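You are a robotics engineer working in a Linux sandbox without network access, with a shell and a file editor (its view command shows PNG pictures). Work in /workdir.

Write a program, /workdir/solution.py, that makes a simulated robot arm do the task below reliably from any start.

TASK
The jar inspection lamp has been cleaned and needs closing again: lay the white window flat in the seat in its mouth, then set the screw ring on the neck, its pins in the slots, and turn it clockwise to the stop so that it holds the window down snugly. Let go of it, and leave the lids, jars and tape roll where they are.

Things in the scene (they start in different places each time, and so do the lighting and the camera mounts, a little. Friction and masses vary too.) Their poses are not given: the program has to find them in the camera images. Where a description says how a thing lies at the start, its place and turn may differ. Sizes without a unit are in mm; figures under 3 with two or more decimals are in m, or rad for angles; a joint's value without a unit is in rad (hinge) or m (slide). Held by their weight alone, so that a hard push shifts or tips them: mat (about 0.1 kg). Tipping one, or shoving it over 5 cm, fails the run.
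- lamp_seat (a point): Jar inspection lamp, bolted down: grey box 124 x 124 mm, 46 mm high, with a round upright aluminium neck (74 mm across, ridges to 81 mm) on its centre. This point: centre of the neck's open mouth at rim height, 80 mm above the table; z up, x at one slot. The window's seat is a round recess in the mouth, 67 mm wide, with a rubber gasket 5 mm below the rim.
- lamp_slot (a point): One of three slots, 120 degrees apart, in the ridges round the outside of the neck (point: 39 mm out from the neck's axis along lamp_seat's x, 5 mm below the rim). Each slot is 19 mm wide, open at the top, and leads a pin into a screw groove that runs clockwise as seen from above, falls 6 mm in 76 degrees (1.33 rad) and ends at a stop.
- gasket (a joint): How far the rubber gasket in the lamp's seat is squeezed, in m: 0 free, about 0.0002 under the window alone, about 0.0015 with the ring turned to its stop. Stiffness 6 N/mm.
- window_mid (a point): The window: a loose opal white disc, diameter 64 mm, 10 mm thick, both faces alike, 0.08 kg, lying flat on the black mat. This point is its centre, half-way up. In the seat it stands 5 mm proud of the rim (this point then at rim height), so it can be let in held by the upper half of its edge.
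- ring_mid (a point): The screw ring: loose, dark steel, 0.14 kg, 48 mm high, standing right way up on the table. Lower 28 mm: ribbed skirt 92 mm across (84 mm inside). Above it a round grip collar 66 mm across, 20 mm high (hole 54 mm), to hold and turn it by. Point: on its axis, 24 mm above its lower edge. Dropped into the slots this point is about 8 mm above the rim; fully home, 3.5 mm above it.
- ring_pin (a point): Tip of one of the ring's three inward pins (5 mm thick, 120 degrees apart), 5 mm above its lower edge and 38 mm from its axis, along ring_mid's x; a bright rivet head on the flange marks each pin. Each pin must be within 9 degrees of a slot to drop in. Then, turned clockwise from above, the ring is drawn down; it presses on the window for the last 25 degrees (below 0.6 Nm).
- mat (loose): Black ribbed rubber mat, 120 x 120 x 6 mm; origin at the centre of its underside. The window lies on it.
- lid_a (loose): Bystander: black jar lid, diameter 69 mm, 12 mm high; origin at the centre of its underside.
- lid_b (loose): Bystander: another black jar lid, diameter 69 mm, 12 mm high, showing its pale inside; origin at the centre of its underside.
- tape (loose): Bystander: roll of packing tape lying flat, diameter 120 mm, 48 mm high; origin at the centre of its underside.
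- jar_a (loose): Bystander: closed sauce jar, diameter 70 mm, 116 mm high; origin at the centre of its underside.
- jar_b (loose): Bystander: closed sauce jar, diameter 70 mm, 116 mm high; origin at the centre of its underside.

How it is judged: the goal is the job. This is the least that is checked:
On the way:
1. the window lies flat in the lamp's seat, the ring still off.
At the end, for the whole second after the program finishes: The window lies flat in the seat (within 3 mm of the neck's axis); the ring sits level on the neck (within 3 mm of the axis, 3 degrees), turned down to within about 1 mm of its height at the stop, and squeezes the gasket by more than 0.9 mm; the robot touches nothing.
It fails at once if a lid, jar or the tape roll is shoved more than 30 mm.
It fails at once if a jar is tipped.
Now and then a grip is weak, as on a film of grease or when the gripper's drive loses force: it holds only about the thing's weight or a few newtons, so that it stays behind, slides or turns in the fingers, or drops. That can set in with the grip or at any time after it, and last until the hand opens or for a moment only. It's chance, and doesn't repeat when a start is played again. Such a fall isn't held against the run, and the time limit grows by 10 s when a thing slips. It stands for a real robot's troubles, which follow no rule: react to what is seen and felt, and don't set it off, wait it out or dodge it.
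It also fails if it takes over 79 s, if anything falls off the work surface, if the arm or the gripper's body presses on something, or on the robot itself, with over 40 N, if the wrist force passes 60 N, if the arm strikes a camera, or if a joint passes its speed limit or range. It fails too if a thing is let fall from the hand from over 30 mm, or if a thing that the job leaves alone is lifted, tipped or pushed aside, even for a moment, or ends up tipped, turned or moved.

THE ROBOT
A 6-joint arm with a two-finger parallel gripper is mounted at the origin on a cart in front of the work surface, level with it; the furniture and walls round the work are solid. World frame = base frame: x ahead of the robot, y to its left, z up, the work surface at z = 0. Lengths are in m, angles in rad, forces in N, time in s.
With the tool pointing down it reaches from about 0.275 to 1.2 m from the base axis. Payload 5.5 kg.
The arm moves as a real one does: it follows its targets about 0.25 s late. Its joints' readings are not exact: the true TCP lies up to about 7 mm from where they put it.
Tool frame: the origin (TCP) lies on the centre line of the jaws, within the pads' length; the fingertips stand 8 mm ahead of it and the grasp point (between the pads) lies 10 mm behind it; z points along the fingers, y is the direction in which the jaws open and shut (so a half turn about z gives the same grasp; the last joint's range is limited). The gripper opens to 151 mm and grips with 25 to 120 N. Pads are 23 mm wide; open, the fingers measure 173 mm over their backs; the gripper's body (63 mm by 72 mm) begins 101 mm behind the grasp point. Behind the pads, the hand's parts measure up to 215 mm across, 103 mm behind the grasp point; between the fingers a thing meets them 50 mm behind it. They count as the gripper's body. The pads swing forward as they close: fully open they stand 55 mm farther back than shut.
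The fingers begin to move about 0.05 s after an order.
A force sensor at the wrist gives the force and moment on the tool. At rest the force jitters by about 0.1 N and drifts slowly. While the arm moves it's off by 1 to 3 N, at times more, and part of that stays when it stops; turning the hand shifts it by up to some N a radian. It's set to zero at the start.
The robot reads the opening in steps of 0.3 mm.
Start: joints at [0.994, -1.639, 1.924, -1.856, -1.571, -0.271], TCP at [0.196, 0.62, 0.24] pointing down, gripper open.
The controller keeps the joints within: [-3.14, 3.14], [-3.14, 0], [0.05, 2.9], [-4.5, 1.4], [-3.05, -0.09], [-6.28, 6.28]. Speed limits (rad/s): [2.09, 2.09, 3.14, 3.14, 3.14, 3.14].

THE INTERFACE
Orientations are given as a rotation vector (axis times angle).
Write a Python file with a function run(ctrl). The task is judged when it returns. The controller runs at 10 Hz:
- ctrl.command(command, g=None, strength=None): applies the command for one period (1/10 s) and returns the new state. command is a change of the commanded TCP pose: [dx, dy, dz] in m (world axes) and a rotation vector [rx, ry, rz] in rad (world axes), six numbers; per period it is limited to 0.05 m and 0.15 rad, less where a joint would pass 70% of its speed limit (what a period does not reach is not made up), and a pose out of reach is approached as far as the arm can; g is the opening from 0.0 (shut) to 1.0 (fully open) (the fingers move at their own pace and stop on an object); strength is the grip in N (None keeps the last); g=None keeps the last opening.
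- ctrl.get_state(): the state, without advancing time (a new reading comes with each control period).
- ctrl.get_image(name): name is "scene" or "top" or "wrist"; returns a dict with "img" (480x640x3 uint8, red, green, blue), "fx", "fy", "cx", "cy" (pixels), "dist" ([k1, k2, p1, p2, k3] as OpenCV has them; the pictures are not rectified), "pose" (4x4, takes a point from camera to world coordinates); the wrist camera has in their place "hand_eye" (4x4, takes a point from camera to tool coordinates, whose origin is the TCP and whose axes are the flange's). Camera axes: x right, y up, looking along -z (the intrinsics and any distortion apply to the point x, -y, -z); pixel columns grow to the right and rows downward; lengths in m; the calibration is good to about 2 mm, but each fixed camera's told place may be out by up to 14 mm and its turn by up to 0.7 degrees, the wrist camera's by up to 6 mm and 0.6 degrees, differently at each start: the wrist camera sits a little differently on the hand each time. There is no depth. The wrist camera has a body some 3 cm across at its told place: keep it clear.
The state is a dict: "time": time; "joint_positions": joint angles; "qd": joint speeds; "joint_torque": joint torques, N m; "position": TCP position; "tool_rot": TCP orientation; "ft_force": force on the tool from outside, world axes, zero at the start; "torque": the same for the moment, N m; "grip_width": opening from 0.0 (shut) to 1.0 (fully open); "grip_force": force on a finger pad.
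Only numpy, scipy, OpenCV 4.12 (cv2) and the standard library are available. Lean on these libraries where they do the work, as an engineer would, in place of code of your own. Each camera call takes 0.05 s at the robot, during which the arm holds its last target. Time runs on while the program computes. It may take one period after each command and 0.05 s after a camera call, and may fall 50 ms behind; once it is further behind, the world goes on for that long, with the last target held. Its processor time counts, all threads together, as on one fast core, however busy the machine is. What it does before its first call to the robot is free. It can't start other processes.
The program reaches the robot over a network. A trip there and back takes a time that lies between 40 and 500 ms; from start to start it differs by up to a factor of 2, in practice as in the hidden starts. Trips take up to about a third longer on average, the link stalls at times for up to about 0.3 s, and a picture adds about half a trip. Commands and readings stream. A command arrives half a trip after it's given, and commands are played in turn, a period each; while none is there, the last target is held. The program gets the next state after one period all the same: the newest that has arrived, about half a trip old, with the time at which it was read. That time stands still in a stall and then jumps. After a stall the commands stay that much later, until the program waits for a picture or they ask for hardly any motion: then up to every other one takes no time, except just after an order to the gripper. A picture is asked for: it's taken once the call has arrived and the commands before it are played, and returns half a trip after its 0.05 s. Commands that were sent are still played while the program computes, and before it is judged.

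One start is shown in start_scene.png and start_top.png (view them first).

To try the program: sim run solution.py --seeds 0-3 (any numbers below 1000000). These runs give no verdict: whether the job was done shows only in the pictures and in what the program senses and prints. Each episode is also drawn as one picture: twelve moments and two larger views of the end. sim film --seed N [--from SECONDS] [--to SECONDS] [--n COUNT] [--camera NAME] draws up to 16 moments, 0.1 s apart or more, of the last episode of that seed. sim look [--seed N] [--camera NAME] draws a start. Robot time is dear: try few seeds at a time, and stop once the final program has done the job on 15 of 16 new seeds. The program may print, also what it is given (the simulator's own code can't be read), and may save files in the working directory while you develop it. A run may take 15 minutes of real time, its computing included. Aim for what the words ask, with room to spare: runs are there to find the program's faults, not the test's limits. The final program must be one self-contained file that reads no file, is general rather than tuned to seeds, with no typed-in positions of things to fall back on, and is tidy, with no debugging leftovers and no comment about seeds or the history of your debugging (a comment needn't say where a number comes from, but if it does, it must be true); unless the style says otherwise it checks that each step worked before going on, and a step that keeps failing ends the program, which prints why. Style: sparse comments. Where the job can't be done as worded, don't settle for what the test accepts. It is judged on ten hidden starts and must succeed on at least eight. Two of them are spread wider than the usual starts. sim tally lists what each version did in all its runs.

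View /workdir/start_scene.png

View /workdir/start_top.png

```bash
cd /workdir; ls -la; sim --help; sim run --help; sim look --help; sim film --help; nproc; python3 -V
```

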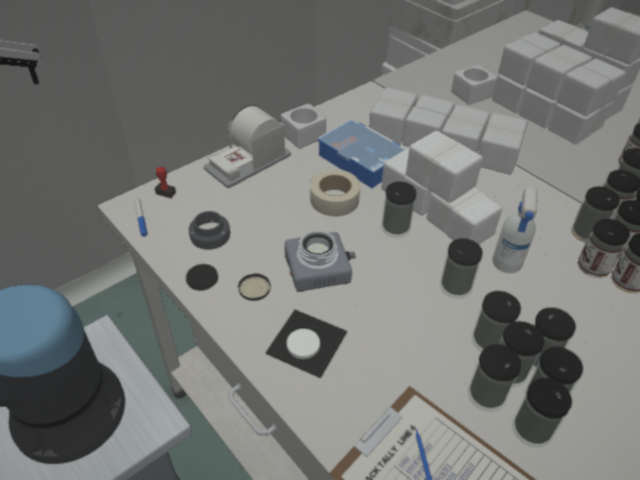

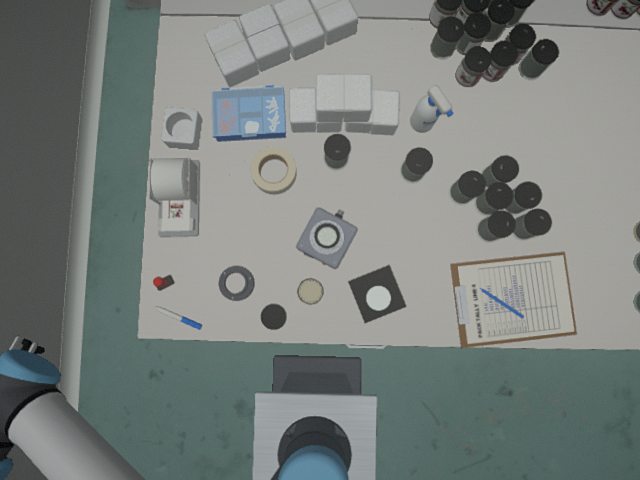

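```text
total 744
drwxr-xr-x  3 agent agent   4096 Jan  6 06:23 .
drwxr-xr-x 23 root  root    4096 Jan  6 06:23 ..
drwxr-xr-x  2 agent agent   4096 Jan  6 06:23 pics
-rw-r--r--  1 agent agent 316088 Jan  1  1970 start_scene.png
-rw-r--r--  1 agent agent 427774 Jan  1  1970 start_top.png
usage: sim [-h] {run,look,film,tally} ...

positional arguments:
  {run,look,film,tally}

options:
  -h, --help            show this help message and exit
usage: sim run [-h] [--seeds SEEDS] [--film] program

positional arguments:
  program

options:
  -h, --help     show this help message and exit
  --seeds SEEDS
  --film
usage: sim look [-h] [--seed SEED] [--camera CAMERA]

options:
  -h, --help       show this help message and exit
  --seed SEED
  --camera CAMERA
usage: sim film [-h] [--seed SEED] [--from START] [--to STOP] [--n N]
                [--camera CAMERA]

options:
  -h, --help       show this help message and exit
  --seed SEED
  --from START
  --to STOP
  --n N
  --camera CAMERA
4
Python 3.13.15
```

```bash
cd /workdir; for s in 1 2 3 4 5 6; do sim look --seed $s --camera top; done; sim look --seed 1 --camera wrist; sim look --seed 1; ls pics
cat > probe.py <<'E'
import pickle, numpy as np
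def run(ctrl):
    np.set_printoptions(precision=4, suppress=True)
    print(ctrl.get_state())
    for n in ("top","scene","wrist"):
        d=ctrl.get_image(n)
        print(n,{k:v for k,v in d.items() if k!="img"}, ctrl.get_state()['time'])
    for i in range(5):
        print(ctrl.command([0]*6)['time'])
E
sim run probe.py --seeds 1
```

```text
picture: /workdir/pics/look_1.png
picture: /workdir/pics/look_2.png
picture: /workdir/pics/look_3.png
picture: /workdir/pics/look_4.png
picture: /workdir/pics/look_5.png
picture: /workdir/pics/look_6.png
picture: /workdir/pics/look_7.png
picture: /workdir/pics/look_8.png
look_1.png
look_2.png
look_3.png
look_4.png
look_5.png
look_6.png
look_7.png
look_8.png
seed 1: ran (2.63 s)
  peaks (forces smoothed over 0.04 s; joint_speed as a share of its limit): {'wrist_N': 0.07, 'joint_speed': 0.0}
  printed:
    {'time': 0.0, 'joint_positions': array([ 0.994 , -1.6387,  1.9242, -1.8563, -1.5708, -0.271 ]), 'qd': array([-0.0004,  0.0003, -0.001 , -0.0003,  0.0016,  0.0008]), 'joint_torque': array([  0.0254, -40.6897, -47.0467,  -4.528 ,   0.0216,   0.0229]), 'position': array([0.1957, 0.6199, 0.24  ]), 'tool_rot': array([-2.5339, -1.8572, -0.    ]), 'ft_force': array([0., 0., 0.]), 'torque': array([0.0061, 0.004 , 0.0023]), 'grip_force': 0.0, 'grip_width': 0.9990716180371354}
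    top {'fx': 525.3133029828124, 'fy': 525.3133029828124, 'cx': 315.2793824688052, 'cy': 242.92065571617914, 'dist': array([-0.0677,  0.    ,  0.    ,  0.    ,  0.    ]), 'pose': array([[-0.0189,  0.9946, -0.1019,  0.3929],
           [-0.9998, -0.0189,  0.0013,  0.0261],
           [-0.0006,  0.102 ,  0.9948,  1.3726],
           [ 0.    ,  0.    ,  0.    ,  1.    ]])} 0.1917
    scene {'fx': 599.4263161637846, 'fy': 599.4263161637846, 'cx': 314.93109555841704, 'cy': 240.60256656006473, 'dist': array([0.0165, 0.    , 0.    , 0.    , 0.    ]), 'pose': array([[ 0.777 ,  0.4354, -0.4546, -0.0035],
           [-0.6295,  0.533 , -0.5653, -0.6943],
           [-0.0038,  0.7255,  0.6883,  0.9526],
           [ 0.    ,  0.    ,  0.    ,  1.    ]])} 0.425
    wrist {'fx': 508.0684410753221, 'fy': 508.0684410753221, 'cx': 322.7287581339311, 'cy': 239.57771703609316, 'dist': array([-0.0746,  0.    ,  0.    ,  0.    ,  0.    ]), 'hand_eye': array([[ 0.    ,  0.9404,  0.3402,  0.0913],
           [ 1.    , -0.0001,  0.0003,  0.0213],
           [ 0.0004,  0.3402, -0.9404, -0.2146],
           [ 0.    ,  0.    ,  0.    ,  1.    ]])} 0.6833
    0.775
    0.8833
    0.9667
    1.0833
    1.1917
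seed 1 drawn, picture: /workdir/pics/film_1_1.png
1 run
```

```bash
cd /workdir; python3 -c "
import cv2,numpy as np
I=[cv2.imread(f'pics/look_{i}.png') for i in range(1,9)]
print([i.shape for i in I])
cv2.imwrite('m.png',np.vstack([np.hstack(I[0:3]),np.hstack(I[3:6])]))
cv2.imwrite('m2.png',np.hstack(I[6:8]))"
```

View /workdir/m.png

View /workdir/m2.png

View /workdir/pics/film_1_1.png

```text
[(480, 640, 3), (480, 640, 3), (480, 640, 3), (480, 640, 3), (480, 640, 3), (480, 640, 3), (480, 640, 3), (480, 640, 3)]
```

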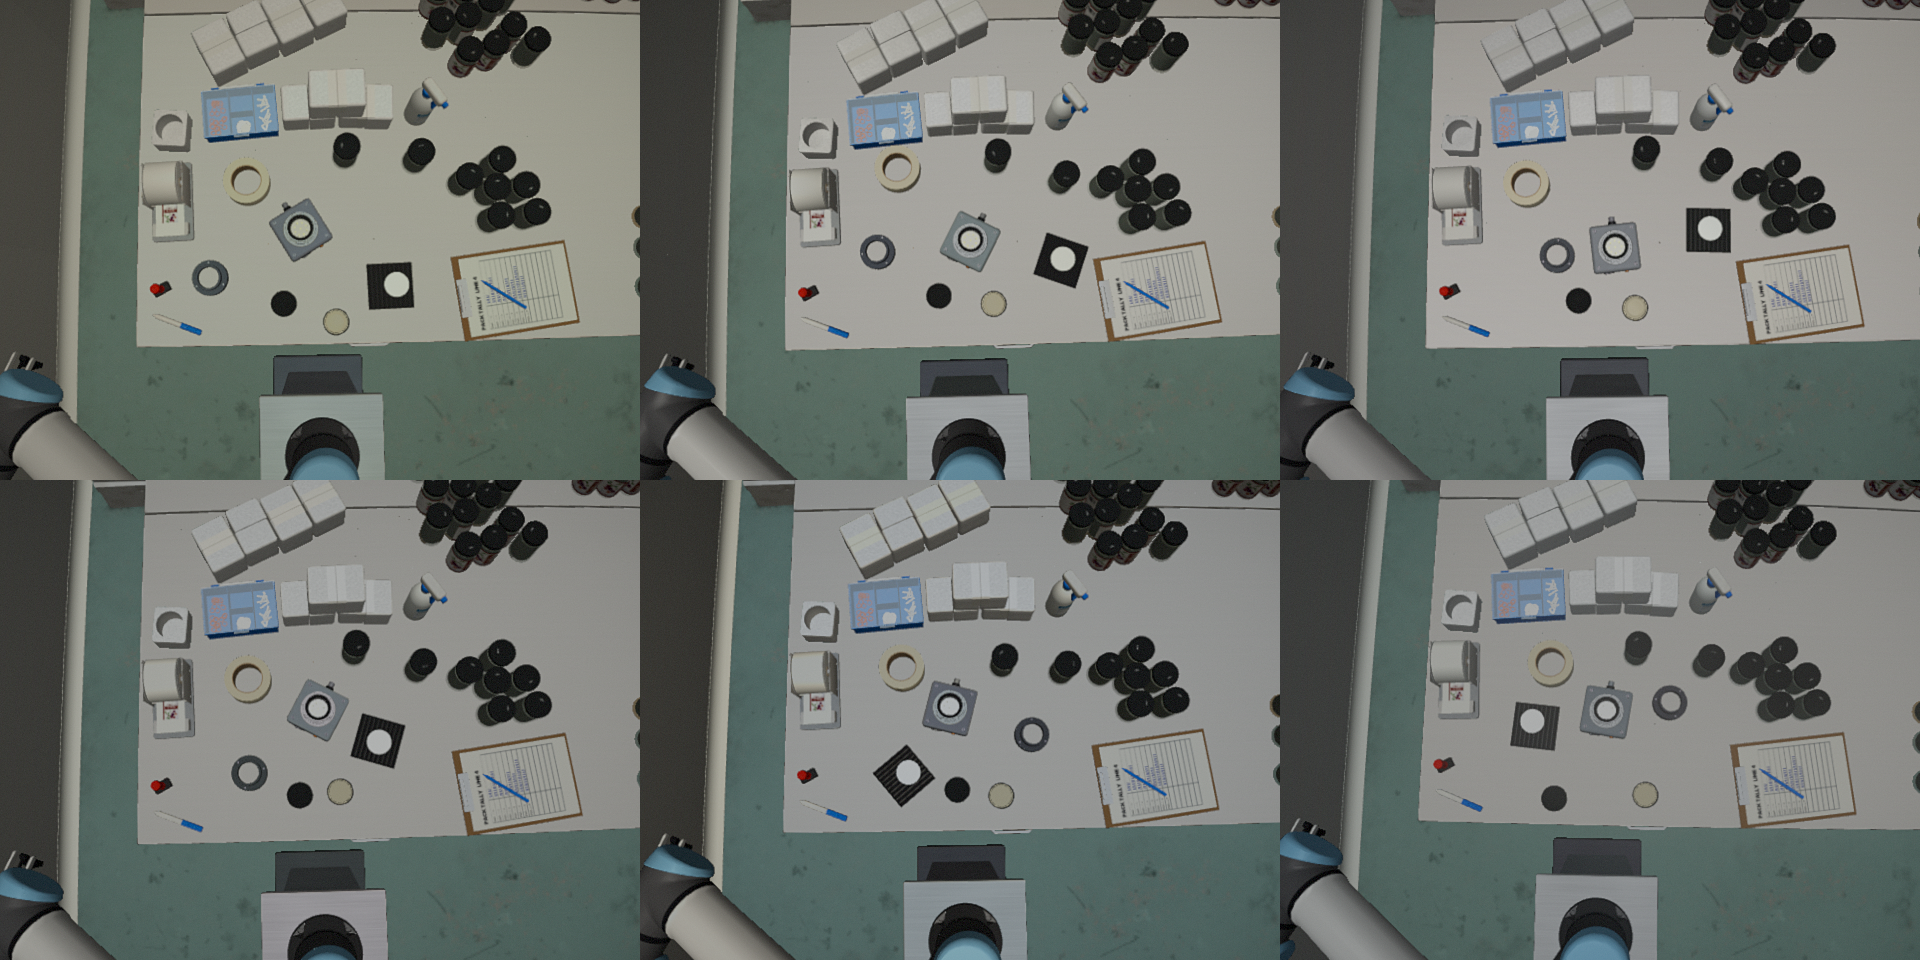

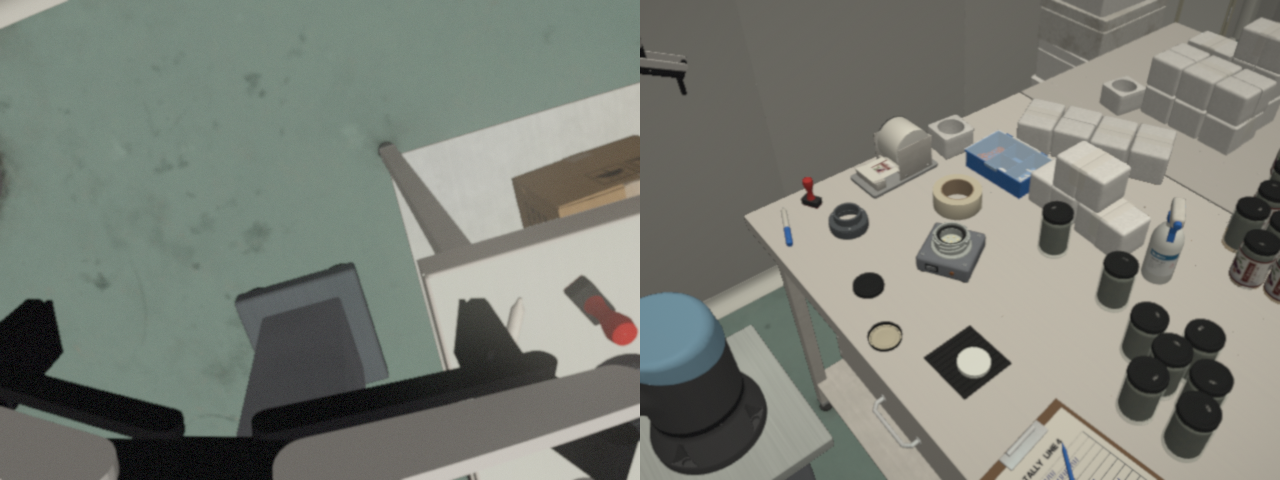

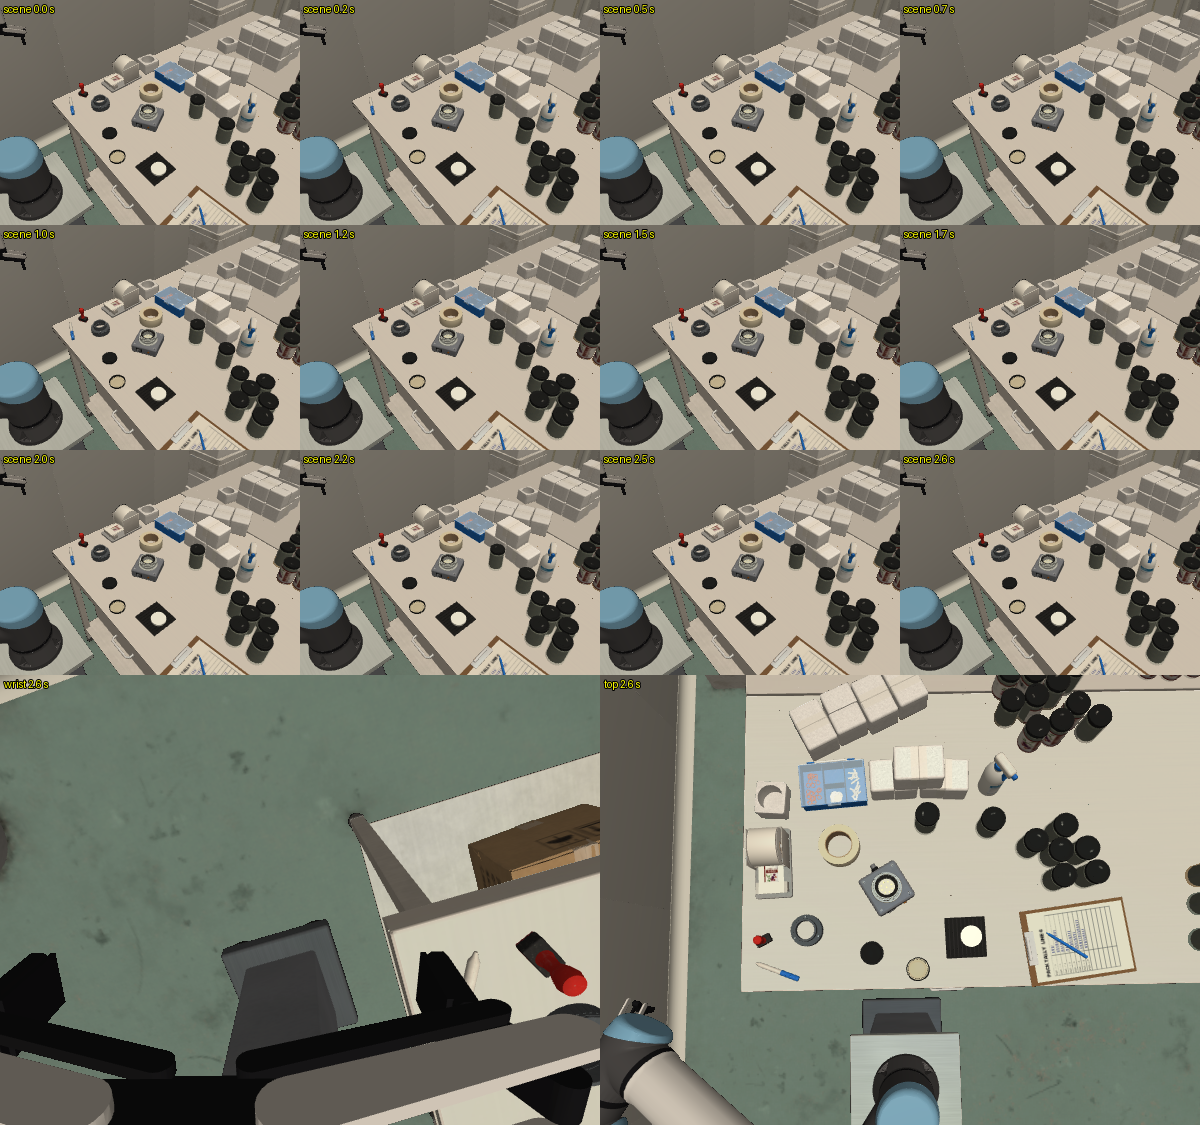

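```bash
cd /workdir; mkdir -p d; cat > probe.py <<'E'
import pickle, numpy as np, cv2
from scipy.spatial.transform import Rotation as Ro
def down(y): return Ro.from_euler('z',y)*Ro.from_rotvec([np.pi,0,0])
def run(ctrl):
    np.set_printoptions(precision=4, suppress=True)
    s=ctrl.get_state(); P=s['position'].copy(); R=Ro.from_rotvec(s['tool_rot'])
    log=[];tr=[]
    top=ctrl.get_image('top'); log.append(('top',top,s)); log.append(('scene',ctrl.get_image('scene'),s))
    def px(u,v,z):
        K=np.array([[top['fx'],0,top['cx']],[0,top['fy'],top['cy']],[0,0,1]])
        x,y=cv2.undistortPoints(np.array([[[u,v]]],float),K,top['dist'])[0,0]
        d=top['pose'][:3,:3]@[x,-y,-1];o=top['pose'][:3,3]
        return o+d*(z-o[2])/d[2]
    def go(p,yaw,g=None,v=0.3,settle=6):
        nonlocal P,R
        p=np.array(p,float);dr=(down(yaw)*R.inv()).as_rotvec();dp=p-P
        n=int(max(3,np.ceil(max(np.linalg.norm(dp)/v/0.1,np.linalg.norm(dr)/0.14)*1.5)))
        t=np.linspace(0,1,n+1);u=np.diff(3*t*t-2*t**3)
        for k in list(u)+[0]*settle:
            s=ctrl.command(np.r_[dp*k,dr*k],g);P=P+dp*k;tr.append((P.copy(),s))
        R=down(yaw)
        print(p,yaw,s['position']-p,(Ro.from_rotvec(s['tool_rot'])*R.inv()).as_rotvec(),s['time'],s['ft_force'],s['grip_width'])
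    def snap(n):
        im=ctrl.get_image('wrist');log.append((n,im,ctrl.get_state()))
    L=px(300,228,.08);W=px(397,285,.016);G=px(210,278,.03)
    print(L,W,G)
    for z,y in[(.16,0),(.10,0),(.10,1.57),(.10,3.0),(.10,1.0),(.1,-1.57)]:
        go([L[0],L[1],z],y);snap('lamp')
    go([W[0],W[1],.15],0,settle=0);go([W[0],W[1],.06],0,g=.65);snap('win')
    go([W[0],W[1],.15],0,settle=0);go([G[0],G[1],.15],0,settle=0);go([G[0],G[1],.08],0);snap('ring')
    go([G[0],G[1],.08],1.5);snap('ring')
    go([G[0],G[1],.15],1.5,g=0,settle=15);snap('shut')
    go([G[0],G[1],.15],1.5,g=64/151,settle=10);snap('64')
    pickle.dump((log,tr),open('d/p1.pk','wb'))
E
sim run probe.py --seeds 1
python3 -c "
import cv2,numpy as np,pickle
log,tr=pickle.load(open('d/p1.pk','rb'))
I=[l[1]['img'][...,::-1] for l in log[2:]]
print(len(I));I+=[I[0]*0]
cv2.imwrite('m.png',np.vstack([np.hstack(I[0:3]),np.hstack(I[3:6])]))
cv2.imwrite('m2.png',np.vstack([np.hstack(I[6:9]),np.hstack(I[9:12])]))
for P,s in tr[:45]: print(round(s['time'],2),P.round(4),s['position'].round(4),s['ft_force'].round(1))"
```

View /workdir/m.png

View /workdir/m2.png

```text
seed 1: ran (32.74 s)
  peaks (forces smoothed over 0.04 s; joint_speed as a share of its limit): {'wrist_N': 1.62, 'joint_speed': 0.59}
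  printed:
    [0.5633 0.0616 0.08  ] [ 0.4188 -0.1844  0.016 ] [0.4453 0.2955 0.03  ]
    [0.5633 0.0616 0.16  ] 0 [-0.0003  0.0005  0.0001] [-0.      0.      0.0012] 4.4167 [-0.5159  0.2357 -0.1646] 0.9990716180371354
    [0.5633 0.0616 0.1   ] 0 [-0.     -0.      0.0017] [0.     0.0003 0.    ] 5.6083 [-0.5466  0.4767 -0.1877] 0.9990716180371354
    [0.5633 0.0616 0.1   ] 1.57 [ 0. -0.  0.] [-0.     -0.     -0.0051] 8.1583 [0.6682 0.2589 0.2898] 0.9990716180371354
    [0.5633 0.0616 0.1   ] 3.0 [ 0. -0.  0.] [ 0.     -0.     -0.0051] 10.625 [ 0.6814  0.8105 -0.2096] 0.9990716180371354
    [0.5633 0.0616 0.1   ] 1.0 [-0.  0. -0.] [0.    0.    0.004] 13.7 [ 0.1824  0.2082 -0.1116] 0.9990716180371354
    [0.5633 0.0616 0.1   ] -1.57 [0. 0. 0.] [ 0.     -0.      0.0042] 17.3833 [-0.3699  0.901  -0.2661] 0.9990716180371354
    [ 0.4188 -0.1844  0.15  ] 0 [ 0.0214  0.0344 -0.007 ] [-0.0001 -0.0001 -0.2252] 19.3917 [ 0.3056 -2.2876 -0.2421] 0.9990716180371354
    [ 0.4188 -0.1844  0.06  ] 0 [ 0.     -0.      0.0017] [ 0.0002  0.0002 -0.0001] 20.4917 [-0.0117  0.1054 -0.5478] 0.649396551724138
    [ 0.4188 -0.1844  0.15  ] 0 [ 0.     -0.0001 -0.0697] [ 0.0007  0.0007 -0.    ] 21.2667 [-0.2281  1.2692 -2.2876] 0.649396551724138
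    [0.4453 0.2955 0.15  ] 0 [-0.0011 -0.0364  0.0003] [0.     0.     0.0002] 23.7667 [0.3088 0.3472 0.0832] 0.649396551724138
    [0.4453 0.2955 0.08  ] 0 [-0.     -0.      0.0019] [-0.      0.0003  0.    ] 24.7667 [ 0.2815  0.2303 -0.269 ] 0.649396551724138
    [0.4453 0.2955 0.08  ] 1.5 [-0. -0.  0.] [ 0.      0.     -0.0045] 27.3417 [ 0.3849  0.1257 -0.1353] 0.649396551724138
    [0.4453 0.2955 0.15  ] 1.5 [ 0. -0.  0.] [-0. -0.  0.] 29.525 [ 0.3664  0.436  -0.4884] 0.0
    [0.4453 0.2955 0.15  ] 1.5 [-0. -0. -0.] [-0.  0. -0.] 31.1 [ 0.5698  0.4424 -0.4532] 0.4236803713527852
seed 1 drawn, picture: /workdir/pics/film_2_1.png
1 run
11
0.53 [0.1966 0.6184 0.2398] [0.1957 0.6199 0.24  ] [-0.1  0.1 -0.1]
0.63 [0.1994 0.6143 0.2392] [0.1957 0.6198 0.24  ] [-0.1  0.1 -0.1]
0.73 [0.2038 0.6076 0.2382] [0.1959 0.6196 0.24  ] [-0.4  0.3 -0.5]
0.82 [0.2098 0.5985 0.2369] [0.1966 0.6186 0.2399] [-0.5  0.6 -0.3]
0.93 [0.2172 0.5872 0.2353] [0.1984 0.6158 0.2395] [-0.8  1.1 -0.4]
1.04 [0.226  0.5738 0.2334] [0.2023 0.61   0.2386] [-0.6  0.2  1.3]
1.13 [0.236  0.5586 0.2312] [0.2068 0.6032 0.2377] [-0.9  1.  -0.4]
1.23 [0.2472 0.5417 0.2288] [0.2131 0.5938 0.2363] [-0.7  1.2  0.2]
1.33 [0.2593 0.5232 0.2262] [0.2209 0.5822 0.2347] [0.8 0.5 1. ]
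1.43 [0.2724 0.5034 0.2233] [0.23   0.5687 0.2328] [ 2.1  2.1 -1.6]
1.53 [0.2862 0.4824 0.2203] [0.2403 0.5534 0.2307] [-0.7  1.5  0.3]
1.63 [0.3007 0.4603 0.2171] [0.2517 0.5364 0.2283] [-0.9  1.4 -1.1]
1.73 [0.3158 0.4374 0.2139] [0.2637 0.5184 0.2257] [-0.6  1.2 -0.8]
1.83 [0.3313 0.4138 0.2105] [0.2766 0.4991 0.223 ] [-0.1  1.2  2.3]
1.93 [0.3472 0.3898 0.207 ] [0.2903 0.4785 0.22  ] [ 1.6  1.5 -0.4]
2.03 [0.3633 0.3653 0.2035] [0.3049 0.4567 0.2169] [-0.3  1.3 -0.1]
2.13 [0.3795 0.3407 0.2   ] [0.3199 0.4341 0.2136] [-2.1  2.6 -0.6]
2.23 [0.3957 0.3161 0.1965] [0.3354 0.4108 0.2102] [ 2.6  1.1 -1. ]
2.33 [0.4118 0.2917 0.193 ] [0.3513 0.387  0.2068] [0.1 0.2 0.6]
2.43 [0.4276 0.2676 0.1895] [0.3673 0.3628 0.2033] [-1.1 -1.5 -0.1]
2.53 [0.4431 0.244  0.1861] [0.3833 0.3385 0.1997] [-0.9  1.7  0.3]
2.63 [0.4582 0.2211 0.1829] [0.3993 0.3142 0.1962] [0.3 0.6 0.9]
2.73 [0.4727 0.1991 0.1797] [0.4152 0.2901 0.1927] [-0.5 -0.7  1.3]
2.83 [0.4866 0.1781 0.1767] [0.4308 0.2664 0.1892] [ 0.2 -0.1  0.7]
2.93 [0.4996 0.1582 0.1738] [0.4461 0.2431 0.1859] [-1.1  0.2  1.3]
3.03 [0.5118 0.1398 0.1712] [0.4608 0.2206 0.1827] [ 0.8 -0.9 -0.4]
3.13 [0.5229 0.1228 0.1688] [0.4746 0.1993 0.1796] [-1.3  0.2  0.8]
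3.23 [0.533  0.1076 0.1666] [0.4878 0.179  0.1768] [ 0.7  0.7 -1.8]
3.33 [0.5417 0.0943 0.1647] [0.5003 0.1597 0.174 ] [-1.4  0.1 -1.6]
3.43 [0.5492 0.083  0.1631] [0.512  0.1416 0.1715] [ 0.7 -0.3  0.9]
3.53 [0.5552 0.0739 0.1618] [0.5228 0.1249 0.1691] [-3.   0.1 -0.8]
3.62 [0.5596 0.0672 0.1608] [0.5318 0.111  0.1671] [ 0.4 -0.4 -2. ]
3.73 [0.5623 0.063  0.1602] [0.5403 0.0977 0.1652] [ 0.9  0.8 -1.4]
3.83 [0.5633 0.0616 0.16  ] [0.5481 0.0855 0.1635] [-0.3  0.2 -0.8]
3.93 [0.5633 0.0616 0.16  ] [0.5538 0.0766 0.1622] [-1.2  0.1 -1.9]
4.03 [0.5633 0.0616 0.16  ] [0.5579 0.0701 0.1612] [-0.5  0.9 -0.8]
4.12 [0.5633 0.0616 0.16  ] [0.5603 0.0662 0.1606] [-0.1 -0.2 -0.3]
4.23 [0.5633 0.0616 0.16  ] [0.5619 0.0637 0.1603] [-0.  -0.3 -0.5]
4.34 [0.5633 0.0616 0.16  ] [0.5627 0.0625 0.1601] [-0.5  0.3 -0. ]
4.42 [0.5633 0.0616 0.16  ] [0.5629 0.0621 0.1601] [-0.5  0.2 -0.2]
4.81 [0.5633 0.0616 0.1444] [0.5633 0.0616 0.16  ] [-0.7  0.3 -0.3]
4.91 [0.5633 0.0616 0.1156] [0.5633 0.0616 0.1599] [-0.8  0.3  0.2]
5.01 [0.5633 0.0616 0.1   ] [0.5636 0.0615 0.1569] [-0.9 -0.   1.9]
5.1 [0.5633 0.0616 0.1   ] [0.564  0.0615 0.1472] [0.  0.8 1.5]
5.21 [0.5633 0.0616 0.1   ] [0.564  0.0614 0.1295] [ 0.2  0.6 -0.8]
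```

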